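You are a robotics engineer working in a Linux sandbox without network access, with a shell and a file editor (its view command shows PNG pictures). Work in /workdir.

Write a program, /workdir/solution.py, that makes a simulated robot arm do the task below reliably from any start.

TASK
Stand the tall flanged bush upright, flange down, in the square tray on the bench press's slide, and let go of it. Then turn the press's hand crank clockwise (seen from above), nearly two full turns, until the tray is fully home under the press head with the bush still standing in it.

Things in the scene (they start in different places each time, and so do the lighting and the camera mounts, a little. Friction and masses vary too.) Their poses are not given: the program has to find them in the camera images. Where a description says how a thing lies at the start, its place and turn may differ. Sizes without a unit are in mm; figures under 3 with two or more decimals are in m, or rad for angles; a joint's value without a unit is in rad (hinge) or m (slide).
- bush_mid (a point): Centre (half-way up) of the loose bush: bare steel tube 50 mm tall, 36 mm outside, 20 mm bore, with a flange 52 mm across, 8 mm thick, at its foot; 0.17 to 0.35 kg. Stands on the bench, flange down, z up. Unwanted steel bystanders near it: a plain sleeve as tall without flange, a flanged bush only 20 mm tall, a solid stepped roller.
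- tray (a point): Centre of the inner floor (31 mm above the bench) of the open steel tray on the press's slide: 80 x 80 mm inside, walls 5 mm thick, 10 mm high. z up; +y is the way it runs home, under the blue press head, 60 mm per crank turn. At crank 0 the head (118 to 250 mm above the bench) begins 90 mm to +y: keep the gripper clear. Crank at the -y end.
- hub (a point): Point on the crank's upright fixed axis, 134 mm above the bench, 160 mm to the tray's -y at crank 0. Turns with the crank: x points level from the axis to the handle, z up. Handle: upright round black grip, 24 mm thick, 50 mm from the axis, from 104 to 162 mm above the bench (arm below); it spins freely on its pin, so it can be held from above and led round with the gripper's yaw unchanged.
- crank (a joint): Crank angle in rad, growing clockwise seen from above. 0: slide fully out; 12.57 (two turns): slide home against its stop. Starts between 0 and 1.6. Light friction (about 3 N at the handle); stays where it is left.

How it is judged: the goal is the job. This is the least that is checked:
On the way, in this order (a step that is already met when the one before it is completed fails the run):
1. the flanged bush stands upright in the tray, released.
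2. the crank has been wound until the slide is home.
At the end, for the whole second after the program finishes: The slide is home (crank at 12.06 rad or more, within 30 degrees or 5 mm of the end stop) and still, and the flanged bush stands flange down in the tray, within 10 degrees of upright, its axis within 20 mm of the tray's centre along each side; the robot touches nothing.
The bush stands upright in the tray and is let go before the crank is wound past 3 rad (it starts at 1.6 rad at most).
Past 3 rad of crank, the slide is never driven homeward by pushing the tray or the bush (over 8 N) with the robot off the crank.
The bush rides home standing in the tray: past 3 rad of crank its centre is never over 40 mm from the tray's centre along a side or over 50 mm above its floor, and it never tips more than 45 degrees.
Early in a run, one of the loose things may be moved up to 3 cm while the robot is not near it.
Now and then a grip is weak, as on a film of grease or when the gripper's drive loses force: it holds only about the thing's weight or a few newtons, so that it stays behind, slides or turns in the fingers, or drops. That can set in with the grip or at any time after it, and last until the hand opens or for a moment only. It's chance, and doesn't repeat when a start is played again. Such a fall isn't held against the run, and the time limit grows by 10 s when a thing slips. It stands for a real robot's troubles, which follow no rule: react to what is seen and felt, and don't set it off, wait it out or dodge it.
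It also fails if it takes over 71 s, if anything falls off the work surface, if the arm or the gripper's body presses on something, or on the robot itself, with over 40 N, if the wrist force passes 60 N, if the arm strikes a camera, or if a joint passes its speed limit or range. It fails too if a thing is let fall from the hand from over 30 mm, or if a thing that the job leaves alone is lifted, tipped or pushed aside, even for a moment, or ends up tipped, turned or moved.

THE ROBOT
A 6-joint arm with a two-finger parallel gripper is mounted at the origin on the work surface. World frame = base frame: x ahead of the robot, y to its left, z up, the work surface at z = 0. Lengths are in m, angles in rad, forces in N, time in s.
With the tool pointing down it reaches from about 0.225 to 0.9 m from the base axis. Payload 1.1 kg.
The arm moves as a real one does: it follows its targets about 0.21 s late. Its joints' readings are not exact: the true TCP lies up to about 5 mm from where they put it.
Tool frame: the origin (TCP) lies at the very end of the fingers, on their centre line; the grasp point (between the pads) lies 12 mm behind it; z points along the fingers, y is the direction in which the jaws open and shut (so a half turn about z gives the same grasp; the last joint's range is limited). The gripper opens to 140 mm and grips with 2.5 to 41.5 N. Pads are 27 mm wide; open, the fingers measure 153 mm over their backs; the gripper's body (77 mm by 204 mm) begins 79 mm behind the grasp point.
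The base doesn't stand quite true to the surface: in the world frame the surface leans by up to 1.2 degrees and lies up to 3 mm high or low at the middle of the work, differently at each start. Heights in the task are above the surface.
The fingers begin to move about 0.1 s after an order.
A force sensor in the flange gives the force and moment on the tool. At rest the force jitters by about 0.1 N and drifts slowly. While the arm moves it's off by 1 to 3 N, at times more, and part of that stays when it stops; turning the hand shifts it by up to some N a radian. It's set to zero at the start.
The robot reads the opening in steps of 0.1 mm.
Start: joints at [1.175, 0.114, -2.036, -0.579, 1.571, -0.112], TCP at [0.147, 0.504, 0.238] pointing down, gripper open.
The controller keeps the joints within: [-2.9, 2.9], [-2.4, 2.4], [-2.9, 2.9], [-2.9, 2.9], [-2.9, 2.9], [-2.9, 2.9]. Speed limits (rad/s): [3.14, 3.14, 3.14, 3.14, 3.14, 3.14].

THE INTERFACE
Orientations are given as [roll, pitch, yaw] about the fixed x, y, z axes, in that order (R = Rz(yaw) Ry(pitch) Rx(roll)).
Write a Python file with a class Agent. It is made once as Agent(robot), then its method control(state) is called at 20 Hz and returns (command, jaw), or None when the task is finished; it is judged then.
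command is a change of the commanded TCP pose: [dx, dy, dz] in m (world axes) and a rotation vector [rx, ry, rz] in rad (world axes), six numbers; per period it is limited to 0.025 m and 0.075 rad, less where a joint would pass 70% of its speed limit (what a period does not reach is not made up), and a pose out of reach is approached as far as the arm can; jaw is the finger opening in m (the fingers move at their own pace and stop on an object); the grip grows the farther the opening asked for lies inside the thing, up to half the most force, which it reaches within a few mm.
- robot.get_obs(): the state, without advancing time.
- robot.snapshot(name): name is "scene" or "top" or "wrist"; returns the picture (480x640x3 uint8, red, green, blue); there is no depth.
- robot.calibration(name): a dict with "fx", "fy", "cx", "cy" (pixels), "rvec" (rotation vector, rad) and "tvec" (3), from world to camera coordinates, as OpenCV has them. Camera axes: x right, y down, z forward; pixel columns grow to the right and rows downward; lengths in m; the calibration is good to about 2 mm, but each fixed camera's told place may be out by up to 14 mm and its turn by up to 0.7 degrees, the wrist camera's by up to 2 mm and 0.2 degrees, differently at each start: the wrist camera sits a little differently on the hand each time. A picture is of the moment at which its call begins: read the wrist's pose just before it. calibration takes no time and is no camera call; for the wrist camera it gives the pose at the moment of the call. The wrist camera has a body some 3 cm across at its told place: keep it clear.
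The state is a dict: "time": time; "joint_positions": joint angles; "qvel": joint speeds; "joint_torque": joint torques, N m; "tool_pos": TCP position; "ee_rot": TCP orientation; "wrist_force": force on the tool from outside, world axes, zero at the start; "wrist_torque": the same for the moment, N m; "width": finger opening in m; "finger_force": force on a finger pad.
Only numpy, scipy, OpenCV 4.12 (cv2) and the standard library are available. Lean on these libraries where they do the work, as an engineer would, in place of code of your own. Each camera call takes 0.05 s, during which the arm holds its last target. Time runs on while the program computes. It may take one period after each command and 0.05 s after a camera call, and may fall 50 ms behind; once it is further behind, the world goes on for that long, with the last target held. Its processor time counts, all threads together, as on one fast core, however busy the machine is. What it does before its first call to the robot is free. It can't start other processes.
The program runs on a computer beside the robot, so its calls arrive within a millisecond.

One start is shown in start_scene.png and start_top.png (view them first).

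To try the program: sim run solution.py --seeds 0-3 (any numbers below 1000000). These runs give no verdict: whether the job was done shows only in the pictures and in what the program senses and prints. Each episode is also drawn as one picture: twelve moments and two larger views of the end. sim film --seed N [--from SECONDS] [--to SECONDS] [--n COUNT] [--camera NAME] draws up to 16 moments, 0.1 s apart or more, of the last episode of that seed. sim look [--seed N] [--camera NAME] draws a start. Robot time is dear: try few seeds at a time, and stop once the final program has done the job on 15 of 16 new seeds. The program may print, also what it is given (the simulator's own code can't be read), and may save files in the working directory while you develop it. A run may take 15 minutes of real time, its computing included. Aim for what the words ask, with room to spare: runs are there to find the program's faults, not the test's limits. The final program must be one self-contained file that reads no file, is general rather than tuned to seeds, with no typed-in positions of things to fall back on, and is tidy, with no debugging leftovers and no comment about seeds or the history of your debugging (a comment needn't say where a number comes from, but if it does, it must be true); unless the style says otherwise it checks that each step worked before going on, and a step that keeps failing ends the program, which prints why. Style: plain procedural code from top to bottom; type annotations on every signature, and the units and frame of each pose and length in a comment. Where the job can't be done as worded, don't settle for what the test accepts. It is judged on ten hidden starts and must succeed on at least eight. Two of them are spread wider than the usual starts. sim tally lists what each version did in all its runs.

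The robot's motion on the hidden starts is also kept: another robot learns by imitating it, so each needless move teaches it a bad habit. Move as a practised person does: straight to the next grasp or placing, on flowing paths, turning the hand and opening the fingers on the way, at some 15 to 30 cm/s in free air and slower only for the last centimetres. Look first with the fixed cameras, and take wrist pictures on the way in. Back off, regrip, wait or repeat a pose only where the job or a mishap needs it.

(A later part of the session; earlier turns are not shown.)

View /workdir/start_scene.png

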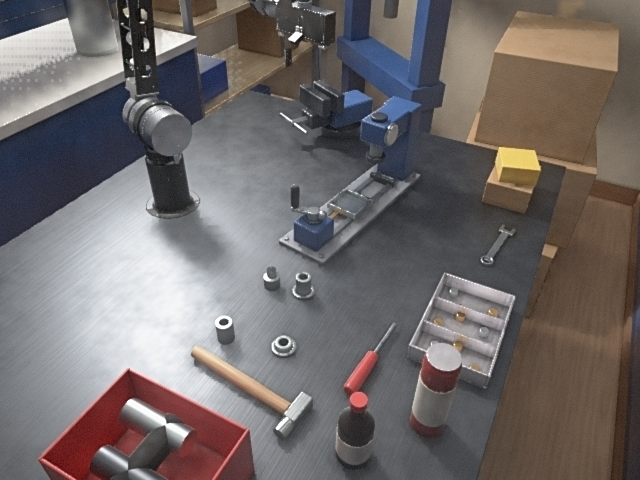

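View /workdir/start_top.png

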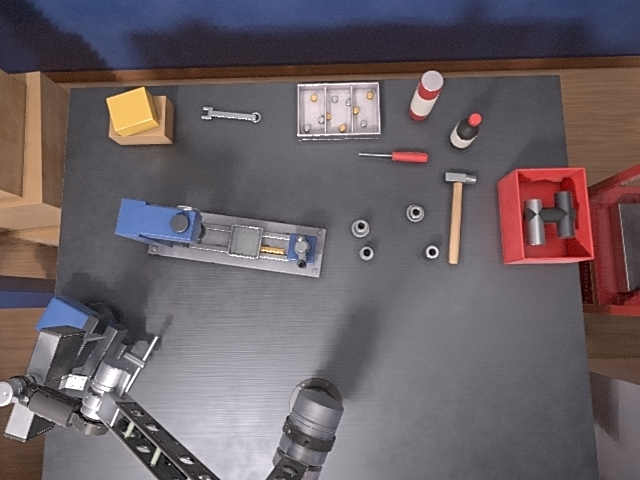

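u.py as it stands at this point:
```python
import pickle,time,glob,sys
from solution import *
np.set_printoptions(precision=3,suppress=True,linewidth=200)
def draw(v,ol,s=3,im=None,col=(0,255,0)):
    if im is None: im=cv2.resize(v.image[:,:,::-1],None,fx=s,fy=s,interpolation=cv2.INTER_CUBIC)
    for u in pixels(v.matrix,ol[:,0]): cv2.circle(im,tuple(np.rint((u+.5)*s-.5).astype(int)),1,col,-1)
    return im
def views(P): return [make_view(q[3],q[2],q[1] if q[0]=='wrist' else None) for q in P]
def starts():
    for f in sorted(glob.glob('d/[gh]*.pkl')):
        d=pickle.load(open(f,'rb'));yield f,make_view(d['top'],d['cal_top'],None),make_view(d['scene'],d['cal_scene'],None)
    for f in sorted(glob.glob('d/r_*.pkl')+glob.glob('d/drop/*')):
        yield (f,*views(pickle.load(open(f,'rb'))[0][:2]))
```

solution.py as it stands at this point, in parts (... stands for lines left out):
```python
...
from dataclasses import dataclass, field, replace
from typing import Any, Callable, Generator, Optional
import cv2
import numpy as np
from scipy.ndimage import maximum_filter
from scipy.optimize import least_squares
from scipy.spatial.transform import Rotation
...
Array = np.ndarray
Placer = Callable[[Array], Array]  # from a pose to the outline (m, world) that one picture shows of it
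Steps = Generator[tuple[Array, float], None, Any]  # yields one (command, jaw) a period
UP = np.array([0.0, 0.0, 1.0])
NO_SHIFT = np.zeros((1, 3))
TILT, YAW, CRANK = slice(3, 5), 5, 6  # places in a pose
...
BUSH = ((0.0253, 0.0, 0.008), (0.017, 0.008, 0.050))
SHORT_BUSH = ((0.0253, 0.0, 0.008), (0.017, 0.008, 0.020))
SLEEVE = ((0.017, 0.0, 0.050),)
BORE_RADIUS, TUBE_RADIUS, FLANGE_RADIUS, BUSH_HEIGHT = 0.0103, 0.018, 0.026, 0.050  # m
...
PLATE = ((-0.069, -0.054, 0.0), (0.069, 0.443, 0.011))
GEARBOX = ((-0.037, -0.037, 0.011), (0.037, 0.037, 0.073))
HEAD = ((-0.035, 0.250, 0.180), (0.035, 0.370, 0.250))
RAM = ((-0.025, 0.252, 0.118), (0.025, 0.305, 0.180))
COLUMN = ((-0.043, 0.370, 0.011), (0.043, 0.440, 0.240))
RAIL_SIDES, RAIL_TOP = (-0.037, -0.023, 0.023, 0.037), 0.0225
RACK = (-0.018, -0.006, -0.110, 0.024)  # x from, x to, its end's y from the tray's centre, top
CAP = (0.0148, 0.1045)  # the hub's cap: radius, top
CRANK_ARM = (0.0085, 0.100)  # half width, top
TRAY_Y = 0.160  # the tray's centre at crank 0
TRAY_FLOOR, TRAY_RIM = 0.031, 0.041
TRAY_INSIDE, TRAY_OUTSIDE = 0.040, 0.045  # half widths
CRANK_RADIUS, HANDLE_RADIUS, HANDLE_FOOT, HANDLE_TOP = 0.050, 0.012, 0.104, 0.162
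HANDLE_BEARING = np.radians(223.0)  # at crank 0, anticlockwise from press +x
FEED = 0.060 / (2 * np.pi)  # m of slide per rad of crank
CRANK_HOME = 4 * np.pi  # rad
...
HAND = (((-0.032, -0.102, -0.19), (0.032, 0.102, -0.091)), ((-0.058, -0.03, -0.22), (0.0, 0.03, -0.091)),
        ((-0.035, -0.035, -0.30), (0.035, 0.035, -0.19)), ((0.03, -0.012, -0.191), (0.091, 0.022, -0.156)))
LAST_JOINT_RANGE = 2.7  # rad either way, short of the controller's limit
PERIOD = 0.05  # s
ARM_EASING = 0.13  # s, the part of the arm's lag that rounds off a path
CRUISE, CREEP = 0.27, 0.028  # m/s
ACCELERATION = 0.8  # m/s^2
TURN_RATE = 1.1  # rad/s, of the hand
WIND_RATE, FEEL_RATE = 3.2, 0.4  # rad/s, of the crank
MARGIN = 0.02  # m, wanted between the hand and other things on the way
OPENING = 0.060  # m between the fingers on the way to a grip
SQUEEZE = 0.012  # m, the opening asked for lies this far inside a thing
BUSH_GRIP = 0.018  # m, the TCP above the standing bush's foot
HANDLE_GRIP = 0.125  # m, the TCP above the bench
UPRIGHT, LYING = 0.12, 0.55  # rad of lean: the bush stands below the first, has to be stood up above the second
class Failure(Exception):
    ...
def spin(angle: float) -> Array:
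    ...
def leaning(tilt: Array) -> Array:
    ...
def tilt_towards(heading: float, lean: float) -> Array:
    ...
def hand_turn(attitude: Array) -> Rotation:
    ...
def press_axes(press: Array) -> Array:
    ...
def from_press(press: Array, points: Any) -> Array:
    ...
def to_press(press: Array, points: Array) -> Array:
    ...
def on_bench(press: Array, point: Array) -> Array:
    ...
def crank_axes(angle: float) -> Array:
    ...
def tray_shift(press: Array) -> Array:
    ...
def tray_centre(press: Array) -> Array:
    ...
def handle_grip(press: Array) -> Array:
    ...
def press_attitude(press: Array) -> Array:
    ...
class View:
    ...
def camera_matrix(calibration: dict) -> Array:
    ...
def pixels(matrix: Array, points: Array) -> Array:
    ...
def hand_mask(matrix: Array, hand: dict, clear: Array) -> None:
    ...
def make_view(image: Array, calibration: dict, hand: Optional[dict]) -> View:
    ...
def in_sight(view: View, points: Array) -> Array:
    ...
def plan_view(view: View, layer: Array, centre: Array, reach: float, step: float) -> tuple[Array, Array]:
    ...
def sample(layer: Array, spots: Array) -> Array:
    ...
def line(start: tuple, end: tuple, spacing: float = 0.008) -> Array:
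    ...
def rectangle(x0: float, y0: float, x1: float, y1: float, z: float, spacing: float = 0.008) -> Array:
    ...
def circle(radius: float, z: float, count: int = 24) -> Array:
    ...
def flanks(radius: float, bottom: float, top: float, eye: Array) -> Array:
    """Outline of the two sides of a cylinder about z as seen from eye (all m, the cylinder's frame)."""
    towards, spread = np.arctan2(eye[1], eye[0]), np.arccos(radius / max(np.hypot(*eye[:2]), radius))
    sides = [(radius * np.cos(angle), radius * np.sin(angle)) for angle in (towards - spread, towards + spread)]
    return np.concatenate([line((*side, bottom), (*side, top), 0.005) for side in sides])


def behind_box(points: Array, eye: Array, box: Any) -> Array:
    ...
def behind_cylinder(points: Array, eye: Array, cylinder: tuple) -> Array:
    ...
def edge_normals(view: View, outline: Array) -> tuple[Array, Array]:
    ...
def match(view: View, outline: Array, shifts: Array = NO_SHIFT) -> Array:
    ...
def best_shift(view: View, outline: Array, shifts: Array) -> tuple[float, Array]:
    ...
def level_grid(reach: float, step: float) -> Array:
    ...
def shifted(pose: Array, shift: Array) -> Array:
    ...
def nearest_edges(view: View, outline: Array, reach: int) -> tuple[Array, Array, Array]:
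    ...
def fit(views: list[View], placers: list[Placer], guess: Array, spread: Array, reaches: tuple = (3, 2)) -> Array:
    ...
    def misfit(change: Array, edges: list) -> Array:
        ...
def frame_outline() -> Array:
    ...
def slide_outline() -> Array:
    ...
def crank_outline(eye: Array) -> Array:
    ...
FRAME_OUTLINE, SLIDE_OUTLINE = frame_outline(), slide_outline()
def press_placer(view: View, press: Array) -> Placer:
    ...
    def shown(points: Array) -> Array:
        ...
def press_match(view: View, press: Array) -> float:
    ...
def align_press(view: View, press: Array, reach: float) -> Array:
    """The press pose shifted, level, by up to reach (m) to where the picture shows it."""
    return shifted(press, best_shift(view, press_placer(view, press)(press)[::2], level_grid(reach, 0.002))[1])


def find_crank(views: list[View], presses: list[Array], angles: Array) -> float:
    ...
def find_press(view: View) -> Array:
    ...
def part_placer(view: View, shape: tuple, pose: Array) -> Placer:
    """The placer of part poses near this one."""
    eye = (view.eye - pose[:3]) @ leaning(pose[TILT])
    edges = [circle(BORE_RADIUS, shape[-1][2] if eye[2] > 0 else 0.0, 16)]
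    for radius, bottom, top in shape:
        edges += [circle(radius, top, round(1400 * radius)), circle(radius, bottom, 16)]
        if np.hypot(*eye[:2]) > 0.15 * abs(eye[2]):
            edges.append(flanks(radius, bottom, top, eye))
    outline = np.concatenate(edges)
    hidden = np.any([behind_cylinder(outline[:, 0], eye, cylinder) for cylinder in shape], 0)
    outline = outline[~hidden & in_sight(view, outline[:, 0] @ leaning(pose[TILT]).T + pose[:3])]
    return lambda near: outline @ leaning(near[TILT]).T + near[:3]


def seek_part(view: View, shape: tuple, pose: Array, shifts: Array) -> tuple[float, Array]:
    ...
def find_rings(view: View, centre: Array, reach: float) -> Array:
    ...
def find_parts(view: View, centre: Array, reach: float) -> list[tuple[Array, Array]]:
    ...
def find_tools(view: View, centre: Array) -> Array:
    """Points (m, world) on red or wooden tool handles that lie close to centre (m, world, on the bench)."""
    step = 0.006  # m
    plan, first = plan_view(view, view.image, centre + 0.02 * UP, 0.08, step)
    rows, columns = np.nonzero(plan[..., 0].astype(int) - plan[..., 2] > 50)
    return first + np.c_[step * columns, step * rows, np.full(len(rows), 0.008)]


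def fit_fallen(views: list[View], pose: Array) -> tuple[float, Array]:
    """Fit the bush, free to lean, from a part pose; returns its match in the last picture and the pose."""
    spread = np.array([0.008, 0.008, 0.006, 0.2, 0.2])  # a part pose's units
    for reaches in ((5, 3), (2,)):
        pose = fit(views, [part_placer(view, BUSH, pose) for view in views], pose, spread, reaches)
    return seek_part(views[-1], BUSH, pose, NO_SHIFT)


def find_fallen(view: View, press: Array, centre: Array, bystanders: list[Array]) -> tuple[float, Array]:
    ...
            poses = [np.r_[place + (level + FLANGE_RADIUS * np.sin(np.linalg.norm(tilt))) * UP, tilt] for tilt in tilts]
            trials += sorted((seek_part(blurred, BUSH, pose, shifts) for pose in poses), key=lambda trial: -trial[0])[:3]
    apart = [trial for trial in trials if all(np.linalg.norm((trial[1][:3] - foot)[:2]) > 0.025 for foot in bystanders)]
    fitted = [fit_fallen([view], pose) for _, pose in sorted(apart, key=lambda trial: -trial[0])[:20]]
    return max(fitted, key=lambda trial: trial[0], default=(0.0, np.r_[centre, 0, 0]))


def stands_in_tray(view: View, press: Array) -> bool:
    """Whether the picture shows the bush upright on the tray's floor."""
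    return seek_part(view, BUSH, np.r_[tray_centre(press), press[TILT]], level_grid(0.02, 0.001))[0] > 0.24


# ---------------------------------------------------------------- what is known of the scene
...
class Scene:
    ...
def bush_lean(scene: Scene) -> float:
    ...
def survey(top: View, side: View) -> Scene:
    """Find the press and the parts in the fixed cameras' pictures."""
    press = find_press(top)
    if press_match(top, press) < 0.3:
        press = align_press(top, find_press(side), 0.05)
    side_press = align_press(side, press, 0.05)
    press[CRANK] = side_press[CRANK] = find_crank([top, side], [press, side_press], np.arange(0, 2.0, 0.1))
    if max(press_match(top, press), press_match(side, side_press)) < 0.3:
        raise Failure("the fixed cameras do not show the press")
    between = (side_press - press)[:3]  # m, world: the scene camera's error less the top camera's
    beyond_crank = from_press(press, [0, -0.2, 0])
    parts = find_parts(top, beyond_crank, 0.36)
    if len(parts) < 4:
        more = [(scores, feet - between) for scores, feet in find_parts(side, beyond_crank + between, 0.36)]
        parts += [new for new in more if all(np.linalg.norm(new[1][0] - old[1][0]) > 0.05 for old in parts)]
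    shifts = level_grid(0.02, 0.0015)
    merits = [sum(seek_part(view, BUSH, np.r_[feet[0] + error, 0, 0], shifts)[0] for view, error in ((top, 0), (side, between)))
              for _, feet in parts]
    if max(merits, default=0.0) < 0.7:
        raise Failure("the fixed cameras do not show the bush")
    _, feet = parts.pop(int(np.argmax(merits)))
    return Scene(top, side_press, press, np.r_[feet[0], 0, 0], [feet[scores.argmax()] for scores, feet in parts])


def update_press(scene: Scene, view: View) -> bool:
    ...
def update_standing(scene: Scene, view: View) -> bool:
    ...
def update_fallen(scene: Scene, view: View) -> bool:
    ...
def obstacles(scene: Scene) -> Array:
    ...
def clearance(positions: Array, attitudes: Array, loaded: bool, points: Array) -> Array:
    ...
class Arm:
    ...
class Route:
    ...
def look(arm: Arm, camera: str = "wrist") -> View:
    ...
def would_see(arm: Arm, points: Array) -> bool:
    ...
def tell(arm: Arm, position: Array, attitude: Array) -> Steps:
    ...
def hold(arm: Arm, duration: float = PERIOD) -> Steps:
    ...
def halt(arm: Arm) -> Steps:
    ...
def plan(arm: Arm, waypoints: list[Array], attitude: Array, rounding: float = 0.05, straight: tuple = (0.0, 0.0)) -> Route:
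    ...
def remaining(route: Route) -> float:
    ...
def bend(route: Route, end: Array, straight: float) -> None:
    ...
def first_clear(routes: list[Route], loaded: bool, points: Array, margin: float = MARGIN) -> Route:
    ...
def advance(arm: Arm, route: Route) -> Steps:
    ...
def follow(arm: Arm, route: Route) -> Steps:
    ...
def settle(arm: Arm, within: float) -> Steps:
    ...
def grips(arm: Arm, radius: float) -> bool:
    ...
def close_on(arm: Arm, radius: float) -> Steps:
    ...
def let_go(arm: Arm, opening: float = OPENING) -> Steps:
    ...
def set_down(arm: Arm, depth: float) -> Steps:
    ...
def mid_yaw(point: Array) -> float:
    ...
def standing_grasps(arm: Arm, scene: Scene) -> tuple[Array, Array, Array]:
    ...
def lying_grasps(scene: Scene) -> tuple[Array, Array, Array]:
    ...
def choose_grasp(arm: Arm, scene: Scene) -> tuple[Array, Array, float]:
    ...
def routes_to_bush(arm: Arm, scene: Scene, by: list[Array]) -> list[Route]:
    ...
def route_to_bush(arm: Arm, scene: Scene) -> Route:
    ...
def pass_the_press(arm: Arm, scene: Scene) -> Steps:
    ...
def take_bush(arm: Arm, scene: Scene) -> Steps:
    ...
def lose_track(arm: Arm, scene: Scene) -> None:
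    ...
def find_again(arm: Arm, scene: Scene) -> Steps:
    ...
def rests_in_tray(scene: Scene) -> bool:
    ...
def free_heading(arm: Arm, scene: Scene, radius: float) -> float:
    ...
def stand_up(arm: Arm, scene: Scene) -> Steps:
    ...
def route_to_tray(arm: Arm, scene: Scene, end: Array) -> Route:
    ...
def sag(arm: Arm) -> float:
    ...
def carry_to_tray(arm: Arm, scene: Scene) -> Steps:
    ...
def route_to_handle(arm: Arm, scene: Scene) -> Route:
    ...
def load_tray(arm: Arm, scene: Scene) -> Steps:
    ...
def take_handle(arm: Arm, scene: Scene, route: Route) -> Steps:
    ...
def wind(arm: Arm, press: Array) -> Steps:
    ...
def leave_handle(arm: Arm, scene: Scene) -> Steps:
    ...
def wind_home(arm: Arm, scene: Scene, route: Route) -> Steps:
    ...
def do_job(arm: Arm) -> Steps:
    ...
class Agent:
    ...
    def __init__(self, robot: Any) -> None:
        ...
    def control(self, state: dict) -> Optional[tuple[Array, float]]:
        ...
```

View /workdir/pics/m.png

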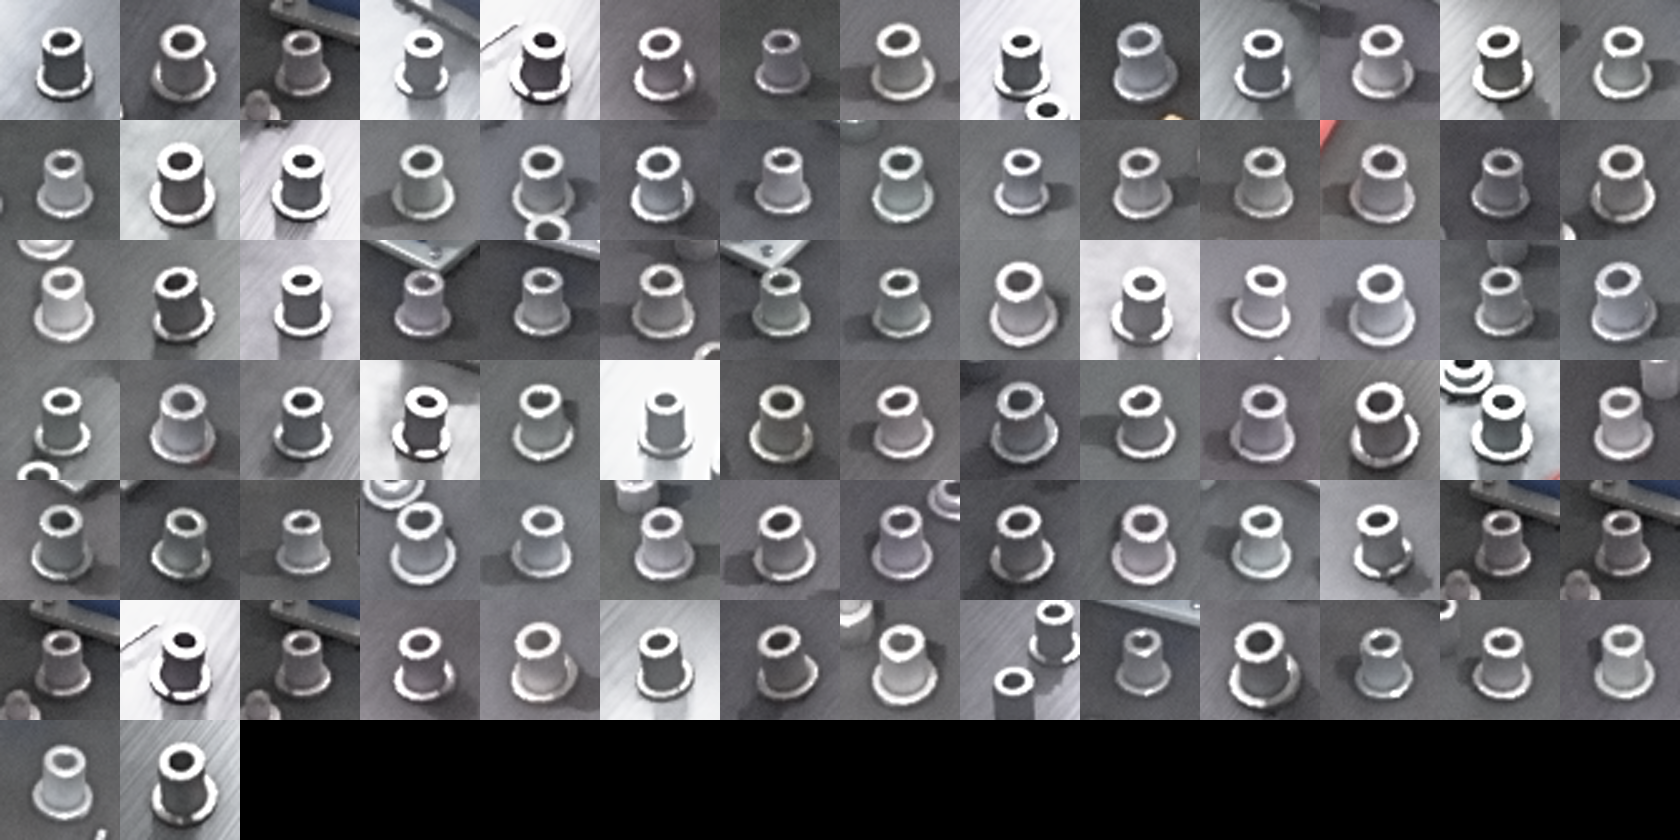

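```bash
cd /workdir; cat > t8.py <<'E'
from u import *
P,L=pickle.load(open('d/r_1799222420_610.pkl','rb'));top,sc=views(P[:2])
p=find_press(top);p[6]=.1;ims=[]
sp=np.array([.01,.01,.005,.008,.008,.02,.01])
for dy in(-.02,-.01,0,.01,.02):
    q=p.copy();q[5]+=dy;q=align_press(sc,q,.07);r=fit([sc],[press_placer(sc,q)],q,sp);print(dy,(q-p),press_match(sc,q),r-p,press_match(sc,r))
    ims.append(draw(sc,press_placer(sc,r)(r),3)[400:900,950:1400])
cv2.imwrite('pics/m2.png',np.hstack(ims[:4]))
ims=[]
for f in sorted(glob.glob('d/drop/*')):
    P,L=pickle.load(open(f,'rb'));V=views(P);s=survey(V[0],V[1]);update_press(s,V[3]);update_press(s,V[4])
    for v in V[5:7]: update_standing(s,v)
    c=on_bench(s.press,P[-4][1]['tool_pos']);t=time.process_time()
    sc,pose=find_fallen(V[-6],s.press,c,s.bystanders);t=time.process_time()-t
    print(f,'%.2f t%.1f'%(sc,t),to_press(s.press,pose[:3]),np.degrees(np.linalg.norm(pose[3:])).round(),np.linalg.norm(pose[:2]-c[:2]).round(3))
    im=draw(V[-6],part_placer(V[-6],BUSH,pose)(pose),3);u=(pixels(V[-6].matrix,pose[:3])*3).astype(int);ims.append(np.pad(im,((240,240),(240,240),(0,0)))[u[1]:u[1]+480,u[0]:u[0]+480])
    s.bush=pose;s.bush_views=[V[-6]]
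    for v in (V[-5],V[-4],V[-1]): print('   ',update_fallen(s,v),to_press(s.press,s.bush[:3]),np.degrees(bush_lean(s)).round())
cv2.imwrite('pics/m.png',np.vstack([np.hstack(ims[:4]),np.hstack(ims[4:])]))
E
python3 t8.py
```

View /workdir/pics/m.png

View /workdir/pics/m2.png

```text
-0.02 [ 0.016 -0.01   0.     0.     0.    -0.02   0.   ] 0.4138462245464325 [ 0.014 -0.007 -0.005 -0.011  0.001 -0.015 -0.001] 0.47015610337257385
-0.01 [ 0.018 -0.012  0.     0.     0.    -0.01   0.   ] 0.4084455668926239 [ 0.015 -0.008 -0.004 -0.012  0.    -0.013 -0.001] 0.4675503075122833
0 [ 0.018 -0.01   0.     0.     0.     0.     0.   ] 0.3655911684036255 [ 0.015 -0.008 -0.004 -0.012  0.    -0.012 -0.001] 0.4693708121776581
0.01 [ 0.022 -0.024  0.     0.     0.     0.01   0.   ] 0.3048483729362488 [ 0.02  -0.019 -0.001 -0.008  0.    -0.005 -0.001] 0.3975999653339386
0.02 [ 0.024 -0.024  0.     0.     0.     0.02   0.   ] 0.27361756563186646 [ 0.021 -0.02  -0.001 -0.007 -0.    -0.002 -0.001] 0.38013842701911926
d/drop/r_1799222284_936.pkl 0.71 t1.6 [-0.013  0.083  0.026] 103.0 0.151
    True [-0.012  0.082  0.029] 103.0
    True [-0.011  0.081  0.033] 103.0
    True [-0.011  0.079  0.036] 103.0
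d/drop/r_1799222285_118.pkl 0.71 t1.5 [0.051 0.076 0.045] 77.0 0.122
    True [0.05  0.078 0.043] 77.0
    True [0.05  0.079 0.041] 77.0
    True [0.049 0.08  0.039] 77.0
d/drop/r_1799222286_650.pkl 0.60 t1.7 [-0.026  0.071  0.062] 107.0 0.129
    True [-0.025  0.073  0.058] 107.0
    True [-0.025  0.08   0.056] 107.0
    True [-0.024  0.081  0.056] 107.0
d/drop/r_1799222286_827.pkl 0.77 t1.8 [-0.151  0.017 -0.003] 1.0 0.043
    True [-0.151  0.017 -0.004] 1.0
    True [-0.151  0.017 -0.004] 1.0
    True [-0.151  0.018 -0.004] 1.0
d/drop/r_1799222299_936.pkl 0.73 t1.8 [-0.144  0.027 -0.002] 1.0 0.046
    True [-0.144  0.027 -0.003] 1.0
    True [-0.144  0.027 -0.003] 1.0
    True [-0.144  0.028 -0.003] 1.0
d/drop/r_1799222301_37.pkl 0.78 t2.2 [-0.115  0.277  0.024] 104.0 0.186
    True [-0.115  0.292  0.023] 104.0
    True [-0.115  0.307  0.024] 104.0
    True [-0.115  0.305  0.024] 104.0
d/drop/r_1799222301_811.pkl 0.45 t1.5 [-0.02   0.11   0.024] 97.0 0.173
    True [-0.02   0.108  0.025] 97.0
    True [-0.02   0.109  0.024] 97.0
    True [-0.02   0.11   0.021] 96.0
d/drop/r_1799222302_749.pkl 0.55 t2.2 [0.029 0.076 0.04 ] 104.0 0.086
    True [0.029 0.075 0.038] 104.0
    True [0.029 0.074 0.037] 104.0
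    True [0.03  0.074 0.037] 104.0
```

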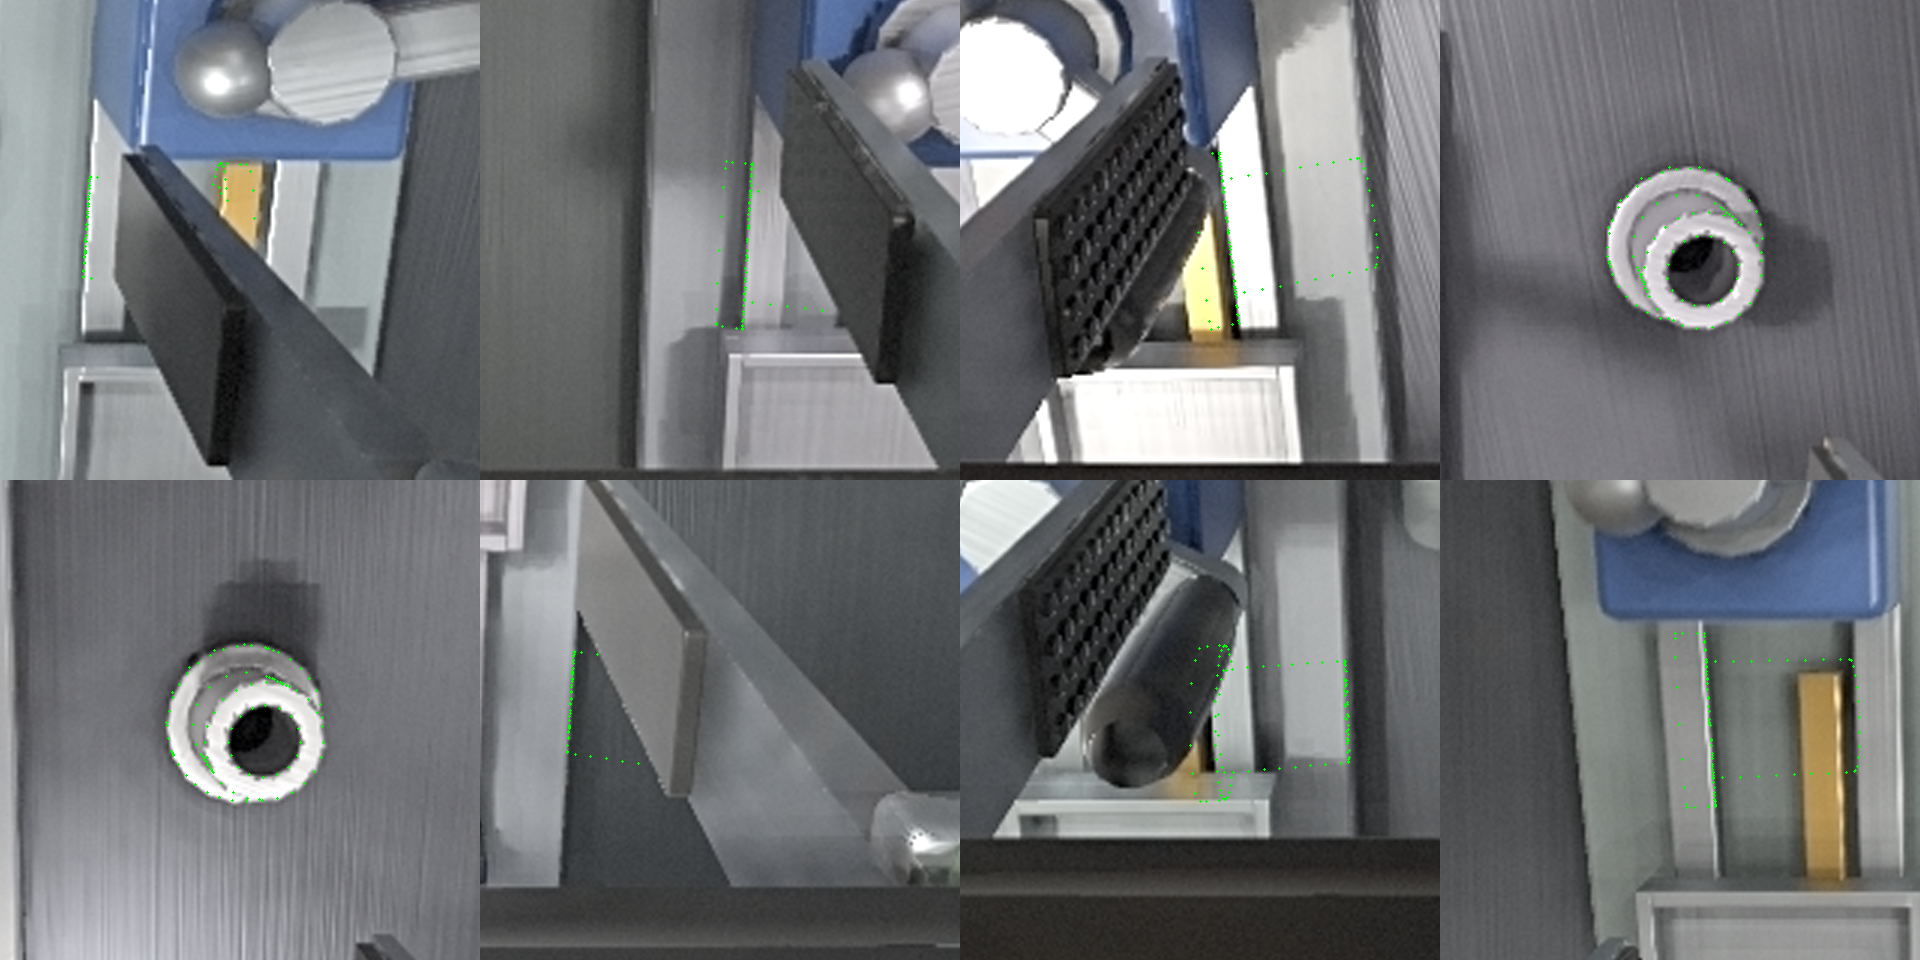

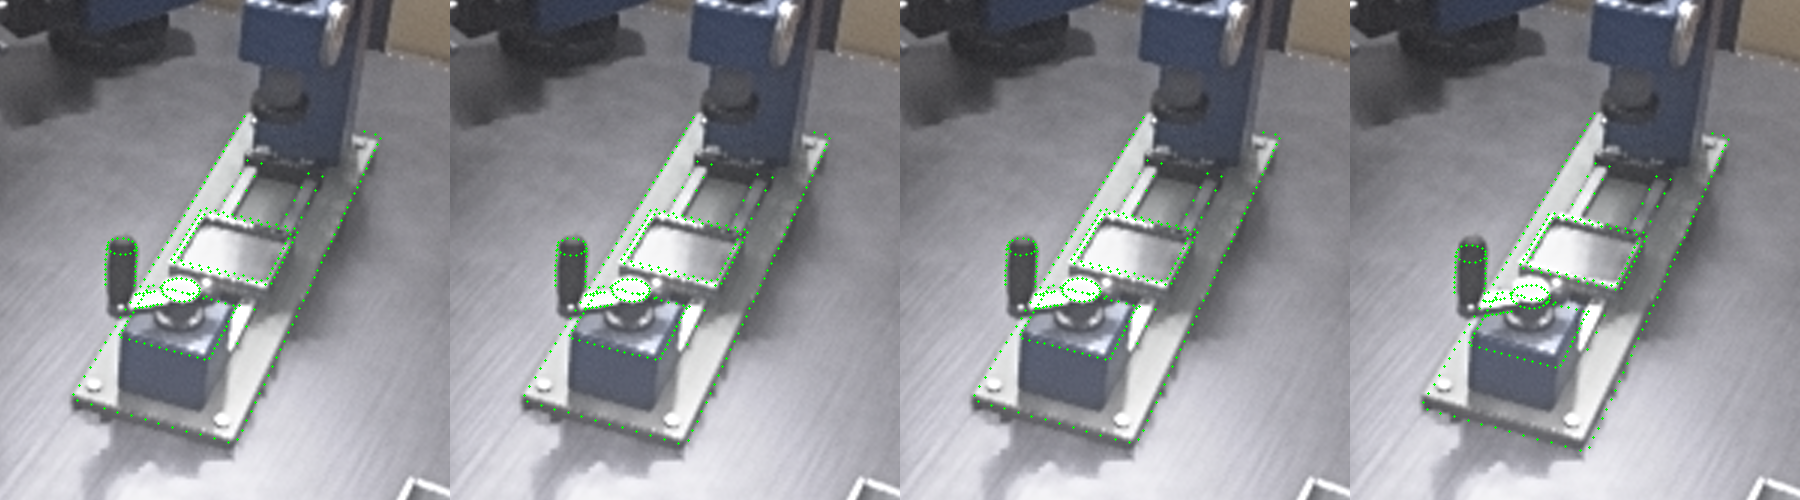

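```bash
cd /workdir; python3 - <<'E'
s=open('solution.py').read()
s=s.replace('''    outline = outline[~hidden & in_sight(view, outline[:, 0] @ leaning(pose[TILT]).T + pose[:3])]
''','''    points = outline[:, 0] @ leaning(pose[TILT]).T + pose[:3]
    shown = ~hidden & in_sight(view, points)
    cell = 0.0025 * np.linalg.norm(view.matrix[1, :3]) / np.linalg.norm(eye)  # pixels: about 3 mm at the part
    _, distinct = np.unique(np.floor(pixels(view.matrix, points[shown]) / cell) @ [1, 1000], return_index=True)
    outline = outline[shown][distinct]
''') if 0 else s
s=s.replace("line((*side, bottom), (*side, top), 0.005)","line((*side, bottom), (*side, top), 0.003)")
a=s.index("def fit_fallen");b=s.index("def stands_in_tray")
s=s[:a]+'''def without_long_edges(view: View, distance: float) -> View:
    """The view with no grain along straight edges too long for a bush at this distance (m)."""
    longest = 0.06 * np.linalg.norm(np.cross(view.matrix[0, :3], view.matrix[2, :3])) / distance  # pixels
    segments = cv2.createLineSegmentDetector().detect(cv2.cvtColor(view.image, cv2.COLOR_RGB2GRAY))[0]
    keep = view.clear.astype(np.uint8)
    for start, end in np.reshape([] if segments is None else segments, (-1, 2, 2)):
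        if np.linalg.norm(end - start) > longest:
            cv2.line(keep, np.rint(start).astype(int), np.rint(end).astype(int), 0, 4)
    return replace(view, grain=view.grain * keep[..., None])


def all_round_match(view: View, pose: Array) -> float:
    """How well the bush at a part pose agrees with the picture, up to 1, with edges of every direction
    counting alike, so that one straight edge cannot pass for it."""
    outline = part_placer(view, BUSH, pose)(pose)
    if len(outline) < 40:
        return 0.0
    _, normal = edge_normals(view, outline)
    wanted = np.c_[normal[:, 0] ** 2 - normal[:, 1] ** 2, 2 * normal[:, 0] * normal[:, 1]]
    weights = 1 / np.exp(3 * (wanted @ wanted.T - 1)).sum(1)
    scores = (sample(view.grain, pixels(view.matrix, outline[None, :, 0]))[0] * wanted).sum(1)
    return float(weights @ scores / weights.sum())


def fit_fallen(views: list[View], pose: Array) -> tuple[float, Array]:
    """Fit the bush, free to lean, from a part pose; returns its match in the last picture and the pose."""
    spread = np.array([0.008, 0.008, 0.004, 0.2, 0.2])  # a part pose's units
    for reaches in ((5, 3), (2,)):
        pose = fit(views, [part_placer(view, BUSH, pose) for view in views], pose, spread, reaches)
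    return all_round_match(views[-1], pose), pose


def find_fallen(view: View, press: Array, centre: Array, bystanders: list[Array]) -> tuple[float, Array]:
    """The bush at any lean, on the bench or on the press, near centre (m, world, on the bench) and apart
    from the bystanders' feet (m, world); returns its match and part pose."""
    view = without_long_edges(view, view.eye[2] - centre[2] - FLANGE_RADIUS)
    blurred = replace(view, grain=cv2.GaussianBlur(view.grain, (0, 0), 1.5))
    tilts = [tilt_towards(heading, lean) for lean, count in ((0.0, 1), (0.35, 6), (1.4, 16), (1.76, 24))
             for heading in 2 * np.pi / count * np.arange(count)]
    shifts = level_grid(0.042, 0.003)
    trials = []
    for place in centre + level_grid(0.15, 0.06):
        x, y, _ = to_press(press, place)
        over_press = abs(x) < PLATE[1][0] + 0.02 and y > PLATE[0][1] - 0.02
        for level in (0.0, 0.018, 0.036) if over_press else (0.0,):  # m above the bench
            for tilt in tilts:
                pose = np.r_[place + (level + FLANGE_RADIUS * np.sin(np.linalg.norm(tilt))) * UP, tilt]
                _, pose = seek_part(blurred, BUSH, pose, shifts)
                if all(np.linalg.norm((pose[:3] - foot)[:2]) > 0.025 for foot in bystanders):
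                    trials.append((all_round_match(blurred, pose), pose))
    fitted = [fit_fallen([view], pose) for _, pose in sorted(trials, key=lambda trial: -trial[0])[:25]]
    return max(fitted, key=lambda trial: trial[0], default=(0.0, np.r_[centre, 0, 0]))


'''+s[b:]
s=s.replace('''    """The press pose shifted, level, by up to reach (m) to where the picture shows it."""
    return shifted(press, best_shift(view, press_placer(view, press)(press)[::2], level_grid(reach, 0.002))[1])
''','''    """The press pose shifted by up to reach (m), and turned a little, to where the picture shows it."""
    placer, trials = press_placer(view, press), []
    for turn in (-0.014, 0.0, 0.014):  # rad
        pose = press + turn * np.eye(len(press))[YAW]
        score, shift = best_shift(view, placer(pose)[::2], level_grid(reach, 0.002))
        trials.append((score, shifted(pose, shift)))
    return max(trials, key=lambda trial: trial[0])[1]
''')
s=s.replace('''    if max(press_match(top, press), press''','''    spread = np.array([0.01, 0.01, 0.004, 0.006, 0.006, 0.02, 0.01])  # a press pose's units
    side_press = fit([side], [press_placer(side, side_press)], side_press, spread)
    if max(press_match(top, press), press''')
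open('solution.py','w').write(s)
s=open('t8.py').read()
s="from u import *\n"+s[s.index("ims=[]\nfor f in"):]
s=s.replace("    im=draw","    print('   others',np.round(find_fallen(V[-6],s.press,c,s.bystanders+[pose[:3]+leaning(pose[3:])@UP*h for h in (-.02,0,.02,.04,.06)])[0],2))\n    im=draw")
open('t8.py','w').write(s)
E
python3 t8.py
```

View /workdir/pics/m.png

```text
d/drop/r_1799222284_936.pkl 0.39 t2.8 [-0.004  0.095  0.062] 110.0 0.15
   others 0.36
    True [-0.005  0.095  0.061] 111.0
    True [-0.005  0.095  0.061] 111.0
    True [-0.005  0.095  0.061] 111.0
d/drop/r_1799222285_118.pkl 0.67 t2.3 [-0.001  0.128  0.062] 101.0 0.195
   others 0.38
    True [-0.001  0.128  0.062] 101.0
    True [-0.001  0.127  0.062] 101.0
    True [-0.001  0.127  0.062] 100.0
d/drop/r_1799222286_650.pkl 0.50 t2.8 [0.039 0.025 0.004] 11.0 0.161
   others 0.46
    True [0.038 0.027 0.004] 11.0
    True [0.038 0.028 0.003] 11.0
    True [0.039 0.029 0.001] 11.0
d/drop/r_1799222286_827.pkl 0.76 t2.9 [-0.151  0.017 -0.003] 1.0 0.043
   others 0.39
    True [-0.151  0.017 -0.004] 1.0
    True [-0.151  0.018 -0.005] 1.0
    True [-0.151  0.018 -0.005] 1.0
d/drop/r_1799222299_936.pkl 0.74 t3.0 [-0.144  0.024 -0.002] 1.0 0.046
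   others 0.41
    True [-0.144  0.024 -0.003] 1.0
    True [-0.144  0.024 -0.004] 1.0
    True [-0.144  0.025 -0.004] 1.0
d/drop/r_1799222301_37.pkl 0.60 t3.8 [0.044 0.144 0.035] 2.0 0.025
   others 0.29
    True [0.044 0.144 0.034] 2.0
    True [0.044 0.144 0.033] 2.0
    True [0.044 0.144 0.033] 2.0
d/drop/r_1799222301_811.pkl 0.45 t2.4 [-0.108 -0.01   0.025] 100.0 0.03
   others 0.41
    True [-0.108 -0.01   0.025] 100.0
    True [-0.108 -0.01   0.025] 100.0
    True [-0.109 -0.01   0.025] 100.0
d/drop/r_1799222302_749.pkl 0.39 t3.6 [0.015 0.003 0.021] 5.0 0.12
   others 0.28
    True [0.016 0.004 0.02 ] 6.0
    True [0.016 0.005 0.02 ] 5.0
    True [0.016 0.005 0.02 ] 5.0
```

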